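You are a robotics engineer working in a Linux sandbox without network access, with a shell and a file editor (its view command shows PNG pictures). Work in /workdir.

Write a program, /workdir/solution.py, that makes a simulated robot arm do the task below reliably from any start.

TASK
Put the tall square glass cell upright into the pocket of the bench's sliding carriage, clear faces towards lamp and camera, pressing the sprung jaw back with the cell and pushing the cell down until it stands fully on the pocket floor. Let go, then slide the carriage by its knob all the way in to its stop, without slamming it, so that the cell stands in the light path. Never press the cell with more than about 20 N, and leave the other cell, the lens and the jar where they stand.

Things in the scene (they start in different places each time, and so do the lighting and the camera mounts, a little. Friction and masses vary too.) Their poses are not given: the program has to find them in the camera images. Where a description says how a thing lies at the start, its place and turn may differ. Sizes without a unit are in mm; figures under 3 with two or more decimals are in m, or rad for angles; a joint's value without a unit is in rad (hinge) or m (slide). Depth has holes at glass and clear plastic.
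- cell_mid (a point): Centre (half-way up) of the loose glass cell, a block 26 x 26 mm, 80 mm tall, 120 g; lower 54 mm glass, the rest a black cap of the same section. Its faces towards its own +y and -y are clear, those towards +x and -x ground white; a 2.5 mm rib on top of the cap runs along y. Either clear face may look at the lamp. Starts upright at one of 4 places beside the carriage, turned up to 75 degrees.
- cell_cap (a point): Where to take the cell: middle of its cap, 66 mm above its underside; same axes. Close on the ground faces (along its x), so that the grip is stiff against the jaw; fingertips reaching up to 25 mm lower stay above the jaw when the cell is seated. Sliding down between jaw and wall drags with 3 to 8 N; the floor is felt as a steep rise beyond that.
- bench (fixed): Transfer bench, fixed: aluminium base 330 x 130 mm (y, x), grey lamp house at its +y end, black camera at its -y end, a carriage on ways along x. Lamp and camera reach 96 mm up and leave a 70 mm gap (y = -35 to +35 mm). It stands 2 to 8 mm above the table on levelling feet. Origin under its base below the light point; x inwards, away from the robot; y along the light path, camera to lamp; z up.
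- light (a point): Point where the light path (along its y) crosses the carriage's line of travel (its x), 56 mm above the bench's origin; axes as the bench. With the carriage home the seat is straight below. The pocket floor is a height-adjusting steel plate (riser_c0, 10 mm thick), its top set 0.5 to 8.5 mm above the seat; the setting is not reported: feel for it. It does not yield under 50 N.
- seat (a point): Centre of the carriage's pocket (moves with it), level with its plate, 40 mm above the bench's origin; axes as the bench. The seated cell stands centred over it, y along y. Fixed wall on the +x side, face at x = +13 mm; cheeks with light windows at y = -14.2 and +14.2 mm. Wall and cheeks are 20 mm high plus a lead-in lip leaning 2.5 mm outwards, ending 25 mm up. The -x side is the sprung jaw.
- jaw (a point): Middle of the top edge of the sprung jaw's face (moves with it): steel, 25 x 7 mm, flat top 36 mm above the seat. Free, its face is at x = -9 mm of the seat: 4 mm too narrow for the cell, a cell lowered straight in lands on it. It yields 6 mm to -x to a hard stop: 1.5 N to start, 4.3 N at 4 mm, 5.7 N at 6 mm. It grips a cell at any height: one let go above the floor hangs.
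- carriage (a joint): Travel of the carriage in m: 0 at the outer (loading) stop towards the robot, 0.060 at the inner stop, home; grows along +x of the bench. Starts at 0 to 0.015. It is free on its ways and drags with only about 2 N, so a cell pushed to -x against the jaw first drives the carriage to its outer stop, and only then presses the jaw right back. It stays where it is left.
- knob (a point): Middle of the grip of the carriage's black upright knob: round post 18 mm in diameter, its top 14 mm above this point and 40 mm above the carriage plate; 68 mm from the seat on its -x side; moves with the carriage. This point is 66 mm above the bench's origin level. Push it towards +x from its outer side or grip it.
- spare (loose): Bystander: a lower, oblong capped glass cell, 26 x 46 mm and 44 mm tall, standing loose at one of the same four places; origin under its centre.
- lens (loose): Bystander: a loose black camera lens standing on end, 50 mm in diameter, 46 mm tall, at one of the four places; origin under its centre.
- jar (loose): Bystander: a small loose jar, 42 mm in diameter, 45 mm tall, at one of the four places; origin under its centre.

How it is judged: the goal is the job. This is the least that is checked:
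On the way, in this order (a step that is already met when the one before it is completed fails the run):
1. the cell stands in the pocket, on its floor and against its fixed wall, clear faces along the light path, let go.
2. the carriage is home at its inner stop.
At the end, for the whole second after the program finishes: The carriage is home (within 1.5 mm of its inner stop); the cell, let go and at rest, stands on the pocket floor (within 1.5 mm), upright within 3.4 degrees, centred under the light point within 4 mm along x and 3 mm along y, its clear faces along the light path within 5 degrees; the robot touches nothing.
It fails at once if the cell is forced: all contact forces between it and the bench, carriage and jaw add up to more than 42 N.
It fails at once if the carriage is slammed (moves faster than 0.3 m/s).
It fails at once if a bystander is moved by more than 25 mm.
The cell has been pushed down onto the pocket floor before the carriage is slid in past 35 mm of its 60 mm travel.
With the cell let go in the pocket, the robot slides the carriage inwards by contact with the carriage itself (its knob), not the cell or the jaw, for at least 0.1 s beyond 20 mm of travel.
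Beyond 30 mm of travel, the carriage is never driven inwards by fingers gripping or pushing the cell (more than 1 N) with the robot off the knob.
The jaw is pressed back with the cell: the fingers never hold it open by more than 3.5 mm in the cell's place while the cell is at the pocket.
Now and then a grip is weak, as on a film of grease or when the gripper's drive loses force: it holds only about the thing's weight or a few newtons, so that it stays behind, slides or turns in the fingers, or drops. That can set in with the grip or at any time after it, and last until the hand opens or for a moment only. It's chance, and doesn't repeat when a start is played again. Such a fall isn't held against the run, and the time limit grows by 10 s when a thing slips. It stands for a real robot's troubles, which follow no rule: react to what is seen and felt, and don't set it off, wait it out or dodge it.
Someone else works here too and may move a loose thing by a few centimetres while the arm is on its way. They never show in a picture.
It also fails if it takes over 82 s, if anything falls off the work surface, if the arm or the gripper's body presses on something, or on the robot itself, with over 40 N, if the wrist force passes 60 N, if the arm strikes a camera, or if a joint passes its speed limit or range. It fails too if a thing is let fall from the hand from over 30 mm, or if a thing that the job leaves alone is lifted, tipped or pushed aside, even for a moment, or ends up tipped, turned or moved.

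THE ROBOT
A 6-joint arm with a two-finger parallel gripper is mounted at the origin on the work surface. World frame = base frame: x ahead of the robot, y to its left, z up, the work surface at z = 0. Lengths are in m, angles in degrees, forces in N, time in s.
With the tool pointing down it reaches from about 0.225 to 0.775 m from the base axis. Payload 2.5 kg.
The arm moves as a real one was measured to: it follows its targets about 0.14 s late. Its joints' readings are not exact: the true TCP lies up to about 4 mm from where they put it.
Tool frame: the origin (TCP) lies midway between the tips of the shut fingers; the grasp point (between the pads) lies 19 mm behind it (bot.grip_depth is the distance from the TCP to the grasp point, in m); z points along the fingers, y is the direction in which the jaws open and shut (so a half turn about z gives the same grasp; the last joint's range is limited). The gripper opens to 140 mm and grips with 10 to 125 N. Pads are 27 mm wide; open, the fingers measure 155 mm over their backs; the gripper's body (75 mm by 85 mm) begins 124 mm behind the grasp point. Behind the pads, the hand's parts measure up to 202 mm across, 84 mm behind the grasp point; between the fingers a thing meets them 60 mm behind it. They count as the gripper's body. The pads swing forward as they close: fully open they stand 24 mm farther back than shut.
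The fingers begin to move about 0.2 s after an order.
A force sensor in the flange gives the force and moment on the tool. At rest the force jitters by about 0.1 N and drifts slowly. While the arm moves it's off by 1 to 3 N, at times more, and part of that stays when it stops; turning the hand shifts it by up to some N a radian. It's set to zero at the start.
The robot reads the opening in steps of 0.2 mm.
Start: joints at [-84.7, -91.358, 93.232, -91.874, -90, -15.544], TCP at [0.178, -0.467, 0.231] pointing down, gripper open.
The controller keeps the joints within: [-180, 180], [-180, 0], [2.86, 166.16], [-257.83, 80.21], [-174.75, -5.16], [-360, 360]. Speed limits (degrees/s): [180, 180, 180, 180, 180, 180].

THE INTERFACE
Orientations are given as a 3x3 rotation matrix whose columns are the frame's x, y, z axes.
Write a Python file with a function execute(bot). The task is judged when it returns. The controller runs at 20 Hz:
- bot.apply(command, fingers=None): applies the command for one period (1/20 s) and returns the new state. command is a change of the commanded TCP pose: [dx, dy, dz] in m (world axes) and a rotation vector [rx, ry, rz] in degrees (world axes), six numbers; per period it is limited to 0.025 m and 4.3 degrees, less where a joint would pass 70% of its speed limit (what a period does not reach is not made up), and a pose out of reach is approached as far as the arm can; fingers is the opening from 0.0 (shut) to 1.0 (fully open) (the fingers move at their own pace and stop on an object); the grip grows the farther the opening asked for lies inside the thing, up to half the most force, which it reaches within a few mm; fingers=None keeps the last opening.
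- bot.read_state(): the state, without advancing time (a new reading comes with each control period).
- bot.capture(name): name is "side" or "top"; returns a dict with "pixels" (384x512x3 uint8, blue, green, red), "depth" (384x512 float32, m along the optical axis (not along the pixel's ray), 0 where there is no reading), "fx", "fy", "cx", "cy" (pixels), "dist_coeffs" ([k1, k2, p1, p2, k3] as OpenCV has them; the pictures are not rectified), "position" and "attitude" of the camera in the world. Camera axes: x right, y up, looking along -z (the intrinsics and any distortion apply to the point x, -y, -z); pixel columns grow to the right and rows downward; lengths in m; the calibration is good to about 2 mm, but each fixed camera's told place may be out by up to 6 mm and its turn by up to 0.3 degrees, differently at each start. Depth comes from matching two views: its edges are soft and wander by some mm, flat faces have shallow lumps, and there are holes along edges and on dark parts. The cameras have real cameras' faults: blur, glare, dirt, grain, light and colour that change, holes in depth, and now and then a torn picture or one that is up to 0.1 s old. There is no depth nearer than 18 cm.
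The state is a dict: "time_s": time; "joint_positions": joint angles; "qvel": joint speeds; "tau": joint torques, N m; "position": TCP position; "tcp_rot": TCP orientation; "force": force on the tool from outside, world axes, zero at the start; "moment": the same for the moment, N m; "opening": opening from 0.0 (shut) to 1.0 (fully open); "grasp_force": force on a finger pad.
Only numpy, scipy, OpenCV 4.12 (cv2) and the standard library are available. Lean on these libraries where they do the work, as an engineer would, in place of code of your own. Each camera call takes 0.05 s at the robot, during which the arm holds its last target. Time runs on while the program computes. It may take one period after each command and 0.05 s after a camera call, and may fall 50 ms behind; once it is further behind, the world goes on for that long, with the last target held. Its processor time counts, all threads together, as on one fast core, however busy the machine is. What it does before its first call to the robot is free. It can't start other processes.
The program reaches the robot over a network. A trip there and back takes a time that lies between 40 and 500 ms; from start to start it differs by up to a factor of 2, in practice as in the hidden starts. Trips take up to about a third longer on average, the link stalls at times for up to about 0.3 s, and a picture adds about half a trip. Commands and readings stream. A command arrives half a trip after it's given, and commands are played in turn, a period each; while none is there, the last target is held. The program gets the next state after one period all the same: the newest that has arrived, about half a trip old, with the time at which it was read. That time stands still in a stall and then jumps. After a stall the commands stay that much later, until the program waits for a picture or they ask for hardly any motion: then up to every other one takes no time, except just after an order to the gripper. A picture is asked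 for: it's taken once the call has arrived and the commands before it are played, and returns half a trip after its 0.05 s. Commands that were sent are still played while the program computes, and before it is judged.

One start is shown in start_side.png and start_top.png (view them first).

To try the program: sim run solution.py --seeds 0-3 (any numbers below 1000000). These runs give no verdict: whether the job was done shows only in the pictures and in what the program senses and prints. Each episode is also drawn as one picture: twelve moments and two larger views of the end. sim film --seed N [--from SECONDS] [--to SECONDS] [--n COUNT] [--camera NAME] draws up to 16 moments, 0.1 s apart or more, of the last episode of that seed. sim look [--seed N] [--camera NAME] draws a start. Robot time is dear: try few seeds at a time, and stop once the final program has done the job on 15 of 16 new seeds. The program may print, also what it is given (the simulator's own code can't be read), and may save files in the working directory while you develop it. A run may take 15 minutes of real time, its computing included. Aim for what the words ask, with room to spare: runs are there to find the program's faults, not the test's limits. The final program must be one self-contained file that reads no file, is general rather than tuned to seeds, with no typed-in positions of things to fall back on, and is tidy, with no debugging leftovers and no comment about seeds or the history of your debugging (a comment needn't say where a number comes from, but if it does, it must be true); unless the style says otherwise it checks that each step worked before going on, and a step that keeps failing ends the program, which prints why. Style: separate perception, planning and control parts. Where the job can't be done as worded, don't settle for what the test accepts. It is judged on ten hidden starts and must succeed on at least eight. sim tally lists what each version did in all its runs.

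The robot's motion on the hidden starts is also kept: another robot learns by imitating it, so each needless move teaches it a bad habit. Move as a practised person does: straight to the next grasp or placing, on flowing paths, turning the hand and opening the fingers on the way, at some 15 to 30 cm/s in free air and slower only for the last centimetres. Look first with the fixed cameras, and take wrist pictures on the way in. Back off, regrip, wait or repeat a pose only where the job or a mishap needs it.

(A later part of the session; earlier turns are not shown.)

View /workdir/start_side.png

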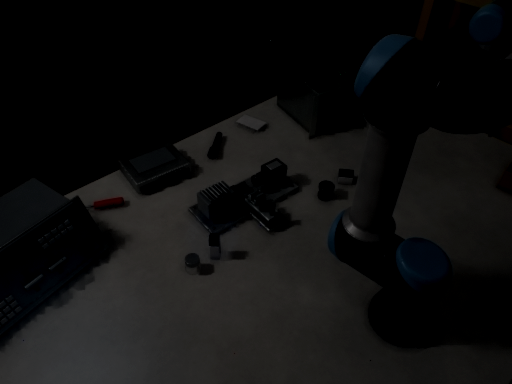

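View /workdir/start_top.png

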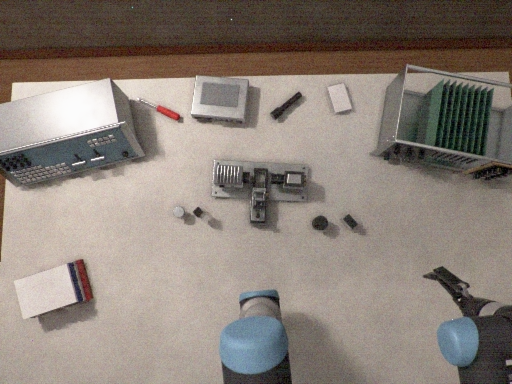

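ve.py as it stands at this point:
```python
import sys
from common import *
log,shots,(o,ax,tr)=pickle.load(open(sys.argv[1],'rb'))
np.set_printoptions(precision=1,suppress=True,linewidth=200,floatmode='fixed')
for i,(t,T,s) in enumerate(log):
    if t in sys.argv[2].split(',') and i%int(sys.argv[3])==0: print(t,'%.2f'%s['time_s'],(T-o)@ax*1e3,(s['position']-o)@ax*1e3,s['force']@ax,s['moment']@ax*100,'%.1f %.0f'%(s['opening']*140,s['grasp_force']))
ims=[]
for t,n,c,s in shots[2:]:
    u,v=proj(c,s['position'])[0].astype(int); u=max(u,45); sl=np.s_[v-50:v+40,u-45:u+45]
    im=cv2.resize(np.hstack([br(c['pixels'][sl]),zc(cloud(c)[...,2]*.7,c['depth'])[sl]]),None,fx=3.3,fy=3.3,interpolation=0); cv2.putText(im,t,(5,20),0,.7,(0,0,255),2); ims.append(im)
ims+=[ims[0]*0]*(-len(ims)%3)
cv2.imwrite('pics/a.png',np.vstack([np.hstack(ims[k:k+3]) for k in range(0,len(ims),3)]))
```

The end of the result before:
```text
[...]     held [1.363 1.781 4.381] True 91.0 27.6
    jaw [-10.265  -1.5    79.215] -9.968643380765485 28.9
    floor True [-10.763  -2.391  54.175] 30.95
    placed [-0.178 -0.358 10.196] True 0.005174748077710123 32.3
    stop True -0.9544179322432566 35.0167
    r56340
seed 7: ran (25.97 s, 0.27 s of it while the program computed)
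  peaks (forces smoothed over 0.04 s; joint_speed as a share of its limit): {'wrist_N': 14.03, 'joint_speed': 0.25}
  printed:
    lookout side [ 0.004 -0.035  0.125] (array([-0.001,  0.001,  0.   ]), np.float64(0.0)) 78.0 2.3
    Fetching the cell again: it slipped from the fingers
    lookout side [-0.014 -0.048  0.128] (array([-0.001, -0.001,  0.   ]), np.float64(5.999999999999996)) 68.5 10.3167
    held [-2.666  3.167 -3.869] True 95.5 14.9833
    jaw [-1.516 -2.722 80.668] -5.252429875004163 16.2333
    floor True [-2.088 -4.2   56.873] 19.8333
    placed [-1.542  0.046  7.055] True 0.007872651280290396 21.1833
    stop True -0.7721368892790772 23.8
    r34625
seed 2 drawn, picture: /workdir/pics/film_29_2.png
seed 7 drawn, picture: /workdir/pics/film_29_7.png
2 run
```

View /workdir/pics/film_29_2.png

```bash
cd /workdir; python3 ve.py data/r56340.pkl stand_up,set_down 3 | awk 'NR>35'; python3 ve.py data/r56340.pkl grasp,insert 2 | tail -75;  python3 ve.py data/r34625.pkl carry 1 | head -24
```

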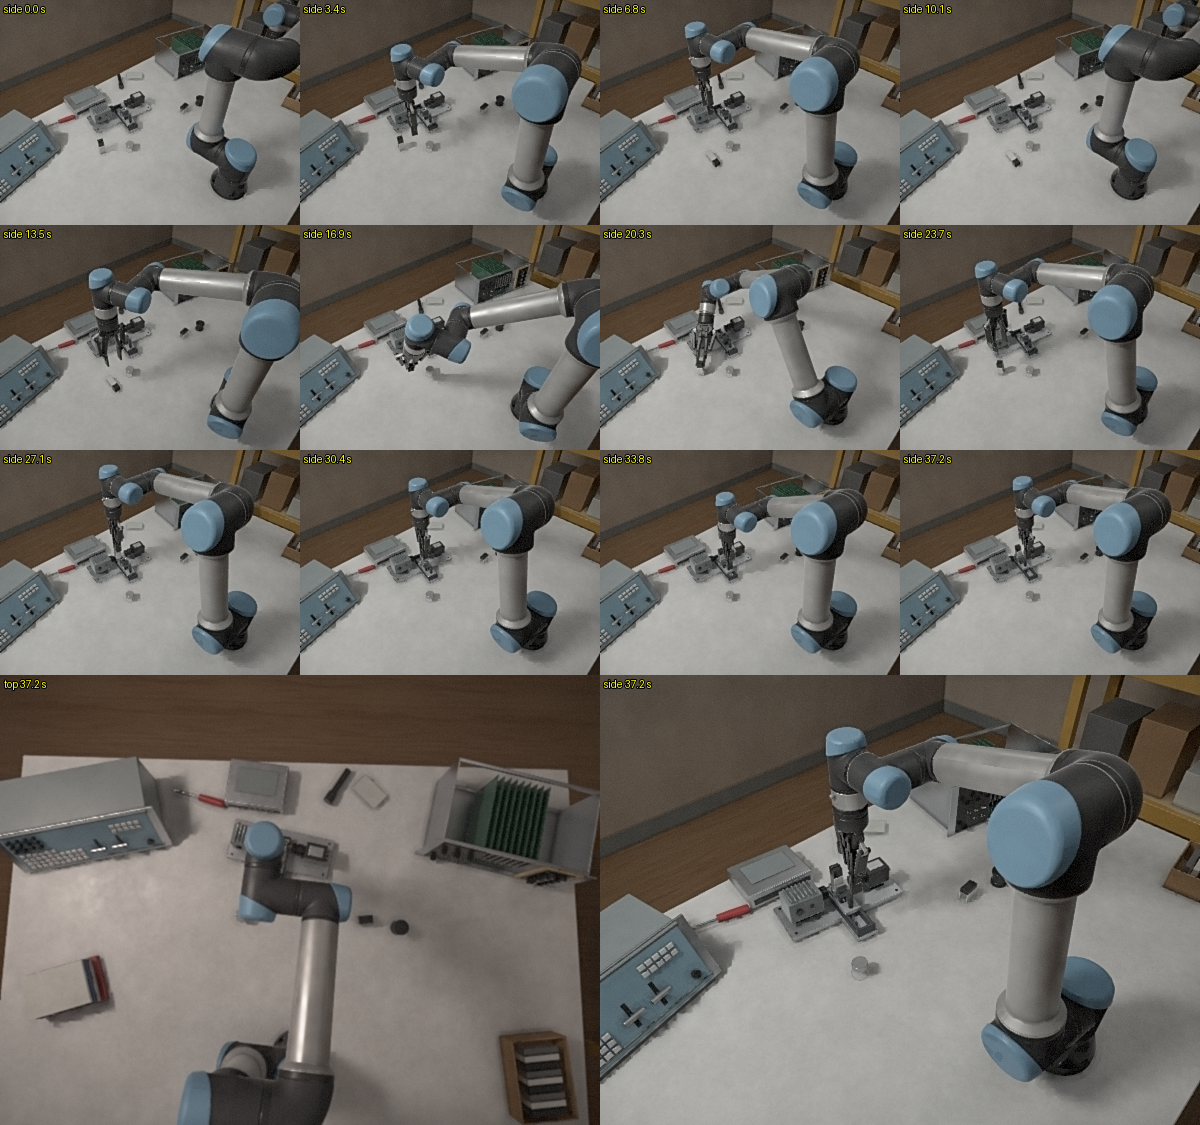

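```text
stand_up 15.65 [-207.0  166.7  -33.7] [-207.5  166.6  -33.2] [-1.1  1.3  0.4] [-10.4 123.5  -3.1] 52.0 0
stand_up 15.80 [-207.0  166.7  -33.7] [-207.1  166.7  -33.7] [-1.1  1.2  0.8] [-10.7 122.6  -2.9] 38.1 0
stand_up 15.95 [-207.0  166.7  -33.7] [-206.8  166.8  -33.4] [-2.0  0.6  3.1] [-15.3  87.6  -8.5] 23.0 64
stand_up 16.10 [-207.0  166.7  -25.2] [-207.0  166.7  -33.3] [-1.4  1.3 -0.9] [-11.9 153.7  -3.0] 23.0 63
stand_up 16.25 [-207.0  166.7    0.6] [-207.2  166.5  -25.9] [-0.8  1.0 -2.4] [-13.3 166.0  -2.4] 23.0 63
stand_up 16.40 [-207.0  166.7   40.3] [-207.0  166.7   -2.6] [ 0.1  1.0 -2.4] [-12.8 165.1  -0.8] 23.0 63
stand_up 16.55 [-207.0  166.7   74.5] [-206.7  167.2   33.0] [-1.4 -0.2 -1.9] [-17.3 165.9  -5.2] 23.0 63
stand_up 16.70 [-202.7  167.3   98.9] [-205.7  168.3   66.4] [-2.0  0.9 -0.4] [ -1.4 139.6  -1.1] 23.0 63
stand_up 16.85 [-187.7  169.3  114.8] [-201.5  168.7   92.5] [-0.9  0.4 -0.5] [  6.2 121.1  -2.2] 23.0 63
stand_up 17.00 [-166.9  172.1  120.8] [-188.6  170.1  109.9] [-0.3  0.2 -1.0] [12.1 93.5 -2.4] 23.0 63
stand_up 17.15 [-143.5  175.2  123.5] [-169.3  172.4  117.9] [-1.6  0.8 -1.0] [14.9 66.9 -1.8] 23.0 63
stand_up 17.30 [-116.7  178.8  126.6] [-146.5  175.4  121.4] [-0.8  0.7 -0.6] [12.8 44.1 -1.3] 23.0 63
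stand_up 17.45 [-102.6  180.7  128.2] [-120.9  178.5  124.5] [ 1.7  1.0 -2.1] [ 6.6 -8.4 -0.6] 23.0 63
stand_up 17.60 [-101.7  180.8  124.3] [-105.3  180.2  126.0] [ 1.8  0.1 -0.4] [  4.2 -15.5  -0.3] 23.0 63
stand_up 17.75 [-101.7  180.8  112.6] [-102.3  181.1  122.5] [-1.0  0.7 -1.7] [ 7.9  1.8 -0.3] 23.0 63
stand_up 17.90 [-101.7  180.8  103.5] [-102.0  180.9  112.3] [-0.4 -0.1 -1.0] [-13.9 -19.5  -0.7] 23.0 63
stand_up 18.05 [-101.7  180.8   95.4] [-101.9  180.7  102.9] [ 0.4  0.1 -0.5] [-31.1 -39.1  -0.6] 23.0 63
stand_up 18.20 [-101.7  180.8   87.7] [-101.9  180.7   94.7] [ 0.5 -0.3 -0.8] [-46.7 -57.9   0.5] 23.0 63
stand_up 18.35 [-101.7  180.8   80.0] [-101.9  180.8   86.9] [ 1.0 -0.0 -1.1] [-61.4 -76.1   0.2] 23.0 63
stand_up 18.50 [-101.7  180.8   71.8] [-101.9  180.8   79.2] [ 0.3  1.5 -1.9] [-76.3 -92.7   0.2] 23.0 63
stand_up 18.65 [-101.7  180.8   62.7] [-101.9  180.8   71.1] [ 0.7  0.0 -1.2] [ -89.4 -108.5    1.4] 23.0 63
stand_up 18.80 [-101.7  180.8   50.5] [-101.9  180.8   62.1] [ 0.6  0.6 -1.1] [-102.0 -122.2   -0.0] 23.0 63
stand_up 18.95 [-101.7  180.8   32.3] [-101.6  180.7   49.7] [ 0.8  0.4 -2.7] [-118.5 -142.8    0.0] 23.0 63
set_down 19.10 [-101.7  180.8   28.3] [-101.6  180.6   33.7] [ 0.1  0.0 -2.9] [-125.0 -150.4    0.1] 23.0 63
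set_down 19.25 [-101.7  180.8   27.3] [-101.7  180.8   27.5] [ 0.2  0.2 -2.0] [-120.0 -143.5    0.2] 23.0 63
set_down 19.40 [-101.7  180.8   21.3] [-101.6  180.8   25.6] [ 0.4 -0.1 -1.5] [-113.6 -137.1    0.5] 23.0 63
set_down 19.55 [-101.7  180.8   17.2] [-101.6  180.8   20.5] [-0.1  0.1 -2.2] [-117.4 -140.9   -0.0] 23.0 63
set_down 19.70 [-101.7  180.8   15.8] [-101.6  180.8   16.4] [ 0.1 -0.2 -2.3] [-117.7 -142.2   -0.0] 23.0 63
set_down 19.85 [-101.7  180.8   13.7] [-101.6  180.8   14.5] [ 0.1 -0.3 -2.1] [-115.2 -139.5    0.8] 23.0 63
set_down 20.00 [-101.7  180.8   11.8] [-101.6  180.8   12.5] [ 0.4  0.2 -2.4] [-115.4 -140.7   -0.3] 23.0 63
set_down 20.15 [-101.7  180.8    9.8] [-101.6  180.8   10.5] [ 0.2  0.0 -2.5] [-115.2 -140.0   -1.0] 23.0 63
set_down 20.30 [-101.7  180.8    8.5] [-101.6  181.1    9.3] [-0.6 -3.0 14.9] [105.9 205.8  66.8] 23.0 64
set_down 20.45 [-101.7  180.8    8.5] [-101.4  181.3    9.1] [-1.4 -4.6 25.5] [251.2 437.4 114.8] 23.0 65
stand_up 20.60 [-101.5  180.6    9.5] [-101.5  180.9    7.4] [ 0.1  0.2 -1.0] [ -95.4 -114.8    0.7] 47.5 0
stand_up 20.75 [-99.2 178.7  21.8] [-101.4  180.6    8.7] [-0.3  0.6 -1.7] [ -97.7 -119.0    0.9] 64.0 0
stand_up 20.90 [-96.5 176.4  36.3] [-99.5 179.0  18.9] [-0.5 -0.7 -1.0] [ -94.5 -114.9   -0.3] 64.0 0
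stand_up 21.05 [-93.8 174.1  50.9] [-96.7 176.8  32.9] [-0.2  1.0 -1.0] [ -91.8 -113.7    0.0] 64.0 0
stand_up 21.20 [-91.2 172.0  64.1] [-94.0 174.5  47.2] [-0.2 -0.5 -2.1] [-100.4 -124.5    0.1] 64.0 0
stand_up 21.35 [-89.5 170.5  72.8] [-91.5 172.1  59.9] [ 0.5 -0.0 -1.0] [ -88.5 -108.3    0.4] 64.0 0
stand_up 21.50 [-88.0 169.2  80.1] [-89.9 170.7  69.6] [ 0.8  0.6 -1.3] [-77.9 -96.3   0.1] 64.0 0
stand_up 21.65 [-86.5 168.0  86.8] [-88.4 169.4  77.2] [-0.3 -0.1 -0.7] [-67.5 -83.6  -0.0] 64.0 0
stand_up 21.80 [-85.0 166.7  93.5] [-86.9 168.1  84.1] [ 0.5 -0.3 -1.2] [-57.2 -70.4   0.7] 64.0 0
stand_up 21.95 [-83.5 165.4 100.2] [-85.4 166.9  90.7] [ 0.8 -0.4 -0.8] [-44.4 -56.6   1.0] 64.0 0
stand_up 22.10 [-81.9 164.1 107.6] [-83.9 165.6  97.5] [ 0.1 -0.1  0.2] [-33.2 -41.6   0.1] 64.0 0
stand_up 22.25 [-80.0 162.4 116.4] [-82.3 164.2 104.8] [-0.1 -0.8 -0.5] [-20.7 -27.7  -0.4] 64.0 0
stand_up 22.40 [-78.3 161.0 124.0] [-80.4 162.6 113.5] [-0.2 -0.3  0.2] [-3.2 -7.5  1.1] 64.0 0
grasp 3.52 [-129.5  138.4   80.6] [-130.7  134.3   81.1] [-1.3  1.5 -0.1] [13.2 -5.2  0.4] 64.0 0
grasp 3.62 [-125.6  144.3   78.8] [-130.0  137.2   80.7] [-1.7  0.2  0.3] [-2.1  0.1  0.2] 64.0 0
grasp 3.73 [-117.9  156.1   75.4] [-127.9  140.7   79.9] [-3.0 -0.1  0.7] [-8.7  4.2  0.1] 64.0 0
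grasp 3.83 [-108.9  169.8   69.7] [-122.6  148.7   77.8] [-2.7  0.5  0.5] [-9.9  4.0  0.3] 64.0 0
grasp 3.92 [-103.7  177.7   59.9] [-114.6  160.7   73.8] [-1.8  1.7  1.3] [ 4.9 -5.3 -0.1] 64.0 0
grasp 4.03 [-101.7  180.8   45.4] [-107.7  171.3   66.4] [-1.1  1.2  0.1] [ 9.4 -8.0 -0.0] 64.0 0
grasp 4.12 [-101.7  180.8   31.1] [-103.5  177.7   55.0] [-2.3  1.1  1.0] [ 9.1 -8.7  0.6] 64.0 0
grasp 4.22 [-101.7  180.8   16.8] [-102.1  180.1   41.1] [-1.5  1.9  0.4] [ 3.7 -5.4  1.6] 64.0 0
grasp 4.33 [-101.7  180.8    5.9] [-101.7  180.7   26.9] [-0.9  1.3 -0.2] [ 1.0 -3.3  0.7] 64.0 0
grasp 4.42 [-101.7  180.8    2.3] [-101.7  180.7   14.0] [-2.7  1.0 -0.2] [ 0.5 -4.1  1.2] 64.0 0
grasp 4.53 [-101.7  180.8    2.3] [-101.9  180.7    5.9] [-2.4  1.3 -0.0] [ 0.2 -3.2  1.2] 64.0 0
grasp 4.62 [-101.7  180.8    2.3] [-101.8  180.7    3.1] [-1.7  1.2  0.1] [ 0.8 -3.8  0.7] 64.0 0
grasp 4.72 [-101.7  180.8    2.3] [-101.7  180.8    2.4] [-1.4  1.1  0.5] [ 0.3 -2.9  0.8] 55.4 0
grasp 4.83 [-101.7  180.8    2.3] [-101.7  180.8    2.3] [-1.5  1.4  0.1] [ 0.1 -2.4  1.4] 45.3 0
grasp 4.92 [-101.7  180.8    2.3] [-101.7  180.8    2.3] [-1.5  1.1  0.6] [ 1.3 -3.3  1.5] 35.2 0
grasp 5.03 [-101.7  180.8    2.3] [-101.7  180.8    2.3] [-2.0 -0.9 11.9] [-41.0  46.3   2.6] 25.4 16
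grasp 24.07 [-64.3 149.1  80.5] [-64.1 149.0  80.9] [-1.1  1.0 -0.3] [-3.2 -4.9  0.4] 64.0 0
grasp 24.17 [-70.1 154.1  78.6] [-63.9 148.9  79.6] [-0.6  1.4  0.4] [-4.6 -7.9  0.2] 64.0 0
grasp 24.24 [-81.9 164.1  74.7] [-65.5 150.3  78.8] [-0.5  1.0  0.7] [ -8.5 -10.9   0.0] 64.0 0
grasp 24.37 [-93.8 174.2  67.8] [-74.2 157.7  75.8] [-1.2  1.0  0.1] [ 1.1 -0.7 -0.1] 64.0 0
grasp 24.47 [-100.1  179.5   56.1] [-84.2 166.4  71.7] [-0.7  0.8  1.3] [ 0.0 -0.3  0.1] 64.0 0
grasp 24.57 [-101.7  180.8   40.5] [-93.4 174.3  64.1] [-1.3  1.1  1.2] [ 5.8  6.3 -0.4] 64.0 0
grasp 24.67 [-101.7  180.8   25.6] [-98.9 179.0  51.8] [-1.5  0.6  0.3] [ 7.0  5.7 -0.0] 64.0 0
grasp 24.77 [-101.7  180.8   11.2] [-100.9  180.5   37.2] [-1.5  1.9 -0.0] [ 0.3  0.8 -0.1] 64.0 0
grasp 24.87 [-101.7  180.8    3.3] [-101.3  180.9   22.5] [-1.0  1.2  0.4] [ 0.1 -2.4  0.5] 64.0 0
grasp 24.97 [-101.7  180.8    2.3] [-101.6  180.8    9.9] [-1.5  2.3 -0.8] [-0.9 -2.1 -0.5] 64.0 0
grasp 25.07 [-101.7  180.8    2.3] [-101.8  180.8    3.2] [-2.0  1.4 -0.7] [-0.6 -0.9  0.4] 64.0 0
grasp 25.17 [-101.7  180.8    2.3] [-101.7  180.8    1.3] [-0.8  1.5 -0.1] [-1.1 -2.0  1.3] 64.0 0
grasp 25.27 [-101.7  180.8    2.3] [-101.6  180.9    0.9] [-1.0  1.7  0.2] [-0.4 -1.5 -0.5] 51.4 0
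grasp 25.37 [-101.7  180.8    2.3] [-101.6  180.9    0.9] [-1.3  1.6  0.0] [-1.3 -1.9  0.3] 41.5 0
grasp 25.47 [-101.7  180.8    2.3] [-101.6  180.9    0.8] [-1.6  1.6  0.1] [ 0.0 -1.6  0.1] 31.4 0
grasp 25.57 [-101.7  180.8    2.3] [-101.4  181.0    1.2] [-1.6  1.8  3.6] [ 7.3 -1.1  0.6] 23.9 62
insert 27.70 [ 21.8  -0.2 100.5] [ 22.0   0.1 102.4] [-2.2  0.6 -0.6] [-0.6 -4.9  0.9] 23.9 62
insert 27.80 [21.3 -0.7 93.0] [ 22.0  -0.0 101.1] [-1.7  1.0 -0.3] [ 0.2 -5.4  1.9] 23.9 62
insert 27.90 [20.9 -1.2 85.5] [21.7 -0.3 96.1] [-2.0  1.1 -0.5] [-1.5 -3.9  1.6] 23.9 62
insert 28.00 [18.6 -1.5 80.8] [21.2 -0.8 89.2] [-1.4  1.5 -1.5] [-0.2 -4.2  0.7] 23.9 62
insert 28.10 [14.6 -1.5 80.5] [20.0 -1.2 82.8] [-1.8  0.9 -1.1] [-1.4 -9.3  0.4] 23.9 62
insert 28.20 [10.6 -1.5 80.5] [16.9 -1.3 79.8] [-1.9  0.8 -0.9] [-0.8 -6.5  1.1] 23.9 62
insert 28.30 [ 6.6 -1.5 80.5] [13.3 -1.4 79.1] [-1.9  0.9 -1.3] [-1.0 -3.9  0.6] 23.9 62
insert 28.40 [ 2.6 -1.5 80.5] [ 9.8 -1.5 79.1] [ 1.0  1.5 -1.8] [  0.5 -99.0   3.0] 23.9 62
insert 28.50 [ 0.4 -1.5 80.5] [ 5.8 -1.5 79.1] [ 0.6  1.1 -1.4] [ -4.2 -85.7   3.6] 23.9 62
insert 28.60 [-0.5 -1.5 80.5] [ 2.6 -1.5 79.1] [ 0.6  1.0 -1.8] [ -7.2 -97.9   3.6] 23.9 62
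insert 28.70 [-0.6 -1.5 80.5] [ 0.9 -1.5 79.2] [ 2.3  0.3 -1.5] [  -3.5 -142.1    3.9] 23.9 62
insert 28.80 [-1.4 -1.5 80.5] [ 0.3 -1.5 79.2] [ 2.9  0.7 -1.6] [  -2.2 -162.0    4.3] 23.9 62
insert 28.90 [-2.1 -1.5 80.5] [-0.3 -1.5 79.2] [ 2.8  1.1 -1.6] [  -0.3 -176.4    4.7] 23.9 62
insert 29.00 [-2.1 -1.5 78.0] [-0.9 -1.5 79.2] [ 3.2  0.9 -1.6] [   0.2 -189.0    5.2] 23.9 62
insert 29.10 [-2.1 -1.5 75.7] [-1.1 -1.5 78.3] [ 3.8  0.8 -0.1] [  -1.7 -192.3    4.7] 23.9 62
insert 29.20 [-2.1 -1.5 74.7] [-1.3 -1.5 76.2] [3.1 0.5 0.2] [  -2.9 -198.3    5.1] 23.9 62
insert 29.30 [-2.1 -1.5 74.1] [-1.3 -1.5 74.5] [ 2.9  0.5 -0.5] [  -1.5 -199.1    4.9] 23.9 62
insert 29.40 [-2.1 -1.5 73.0] [-1.3 -1.5 73.6] [ 2.8  1.2 -0.0] [  -1.6 -199.6    5.0] 23.9 62
insert 29.50 [-2.1 -1.5 72.0] [-1.3 -1.5 72.6] [3.0 1.0 0.3] [  -1.1 -199.5    4.9] 23.9 62
insert 29.60 [-2.1 -1.5 71.0] [-1.3 -1.5 71.6] [2.5 0.8 0.2] [  -1.8 -198.9    5.6] 23.9 62
insert 29.70 [-2.1 -1.5 70.0] [-1.3 -1.5 70.6] [ 3.2  1.3 -0.2] [  -1.8 -198.5    4.1] 23.9 62
insert 29.80 [-2.1 -1.5 69.1] [-1.3 -1.5 69.7] [2.7 0.7 0.0] [  -4.5 -198.1    5.2] 23.9 62
insert 29.90 [-2.1 -1.5 68.1] [-1.2 -1.6 68.7] [ 2.5 -0.5  0.7] [ -48.4 -195.0    7.1] 23.9 62
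insert 30.00 [-2.1 -1.6 67.1] [-1.1 -1.8 67.8] [ 2.4 -1.7  2.4] [ -88.6 -189.3    7.4] 23.9 62
insert 30.10 [-2.1 -1.7 64.2] [-1.1 -2.0 66.8] [ 3.0 -1.8  0.1] [-106.3 -195.6    7.8] 23.9 62
insert 30.20 [-2.0 -1.9 61.2] [-1.1 -2.1 64.9] [ 3.0 -1.5  0.4] [-107.2 -197.0    8.6] 23.9 62
insert 30.30 [-2.0 -2.1 59.0] [-1.1 -2.2 62.2] [ 3.2 -0.8  0.2] [ -92.2 -197.8    8.2] 23.9 62
insert 30.40 [-2.0 -2.2 58.1] [-1.2 -2.3 59.6] [ 3.2 -0.9 -0.2] [ -70.7 -199.5    8.5] 23.9 62
insert 30.50 [-2.0 -2.3 57.5] [-1.2 -2.3 57.9] [ 2.9 -0.5 -0.2] [ -53.0 -199.7    6.9] 23.9 62
insert 30.60 [-2.0 -2.3 56.4] [-1.2 -2.4 57.1] [ 3.0  0.2 -0.2] [ -41.0 -197.4    6.2] 23.9 62
insert 30.70 [-2.0 -2.4 55.5] [-1.1 -2.4 56.1] [ 2.5  0.2 -0.2] [ -32.2 -197.5    6.2] 23.9 62
insert 30.80 [-2.0 -2.4 54.5] [-1.1 -2.4 55.1] [ 3.0  0.4 -0.0] [ -27.2 -197.4    6.2] 23.9 62
insert 30.90 [-2.0 -2.4 53.5] [-1.0 -2.4 54.3] [2.0 0.1 6.6] [ -24.0 -158.7    6.1] 23.9 63
carry 4.03 [  24.6 -257.2    3.6] [  24.9 -257.3    2.8] [-2.1  0.7  3.8] [ 2.1 -1.3  3.7] 23.9 62
carry 4.08 [  24.6 -257.2    6.5] [  24.9 -257.3    2.8] [-2.2  0.9  3.1] [ 0.3 -2.8  3.3] 23.9 62
carry 4.13 [  24.6 -257.2   11.5] [  24.7 -257.3    2.9] [-2.7  0.5 -1.3] [1.3 2.2 2.7] 23.9 62
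carry 4.18 [  24.6 -257.2   18.4] [  24.4 -257.2    3.6] [-2.4 -0.0 -1.9] [1.5 5.2 3.8] 23.9 62
carry 4.23 [  24.6 -257.2   27.3] [  24.3 -257.1    5.6] [-2.2  0.6 -2.5] [1.4 4.3 2.9] 23.9 62
carry 4.28 [  24.6 -257.2   38.3] [  24.3 -257.1    9.3] [-1.8  0.5 -2.9] [1.5 3.2 2.7] 23.9 62
carry 4.33 [  24.6 -257.2   51.2] [  24.3 -257.1   14.8] [-2.1  0.9 -3.4] [1.6 5.6 2.1] 23.9 62
carry 4.38 [  24.6 -257.2   65.1] [  24.3 -257.1   22.3] [-1.6  0.8 -3.4] [1.0 4.4 1.8] 23.9 62
carry 4.43 [  24.6 -257.2   78.2] [  24.4 -257.2   31.7] [-1.0  1.1 -2.5] [2.3 3.3 2.2] 23.9 62
carry 4.48 [  24.6 -256.3   89.2] [  24.6 -257.2   42.9] [-1.9  0.4 -3.4] [0.2 3.9 2.0] 23.9 62
carry 4.53 [  24.5 -253.8   98.0] [  24.8 -257.3   55.3] [-2.8  0.7 -1.7] [0.0 4.2 3.6] 23.9 62
carry 4.58 [  24.4 -249.9  104.9] [  25.0 -257.2   67.8] [-2.5  0.6 -1.7] [-5.0  3.6  1.7] 23.9 62
carry 4.63 [  24.2 -244.6  110.3] [  25.0 -256.5   79.3] [-3.1  0.5 -1.2] [-7.6  3.8  2.1] 23.9 62
carry 4.68 [  24.0 -237.9  114.3] [  25.0 -254.7   89.4] [-1.3 -0.2 -1.0] [-10.0   3.5   2.6] 23.9 62
carry 4.73 [  23.8 -229.4  116.9] [  24.9 -251.7   97.7] [-2.5 -0.2  1.5] [-9.1  5.2  2.2] 31.4 0
carry 4.78 [  23.5 -220.6  117.9] [  24.8 -247.4  104.5] [-2.4  0.0  0.5] [-10.0   4.4   1.9] 33.5 0
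carry 4.83 [  23.2 -212.1  118.0] [  24.5 -241.6  109.7] [-3.0 -0.4  0.9] [-8.6  4.4  4.3] 33.7 0
carry 4.88 [  23.0 -204.0  118.0] [  24.3 -234.5  113.4] [-2.7 -0.7  0.6] [-5.6  4.6  3.5] 25.6 0
carry 4.93 [  22.8 -196.1  118.0] [  24.1 -226.6  115.7] [-3.8 -1.4  0.5] [-1.6  5.5  3.2] 15.1 0
carry 4.98 [  22.6 -190.5  118.0] [  23.8 -218.5  116.9] [-2.4  0.6  1.5] [1.1 5.5 4.1] 14.0 0
carry 5.03 [  22.5 -187.2  118.0] [  23.4 -210.3  117.5] [-2.7  0.2  0.3] [3.7 4.7 3.0] 14.0 0
carry 5.08 [  22.4 -185.9  118.0] [  23.2 -202.7  117.8] [-3.0  1.5  0.6] [11.1  5.1  4.0] 14.0 0
carry 12.30 [  27.3 -240.4    3.5] [  27.5 -240.5    2.8] [-1.5  0.6  3.7] [ 4.1 -4.8  2.7] 23.9 62
carry 12.35 [  27.3 -240.4    6.4] [  27.5 -240.5    2.8] [-1.5  0.2  3.5] [ 4.1 -4.8  2.3] 23.9 62
```

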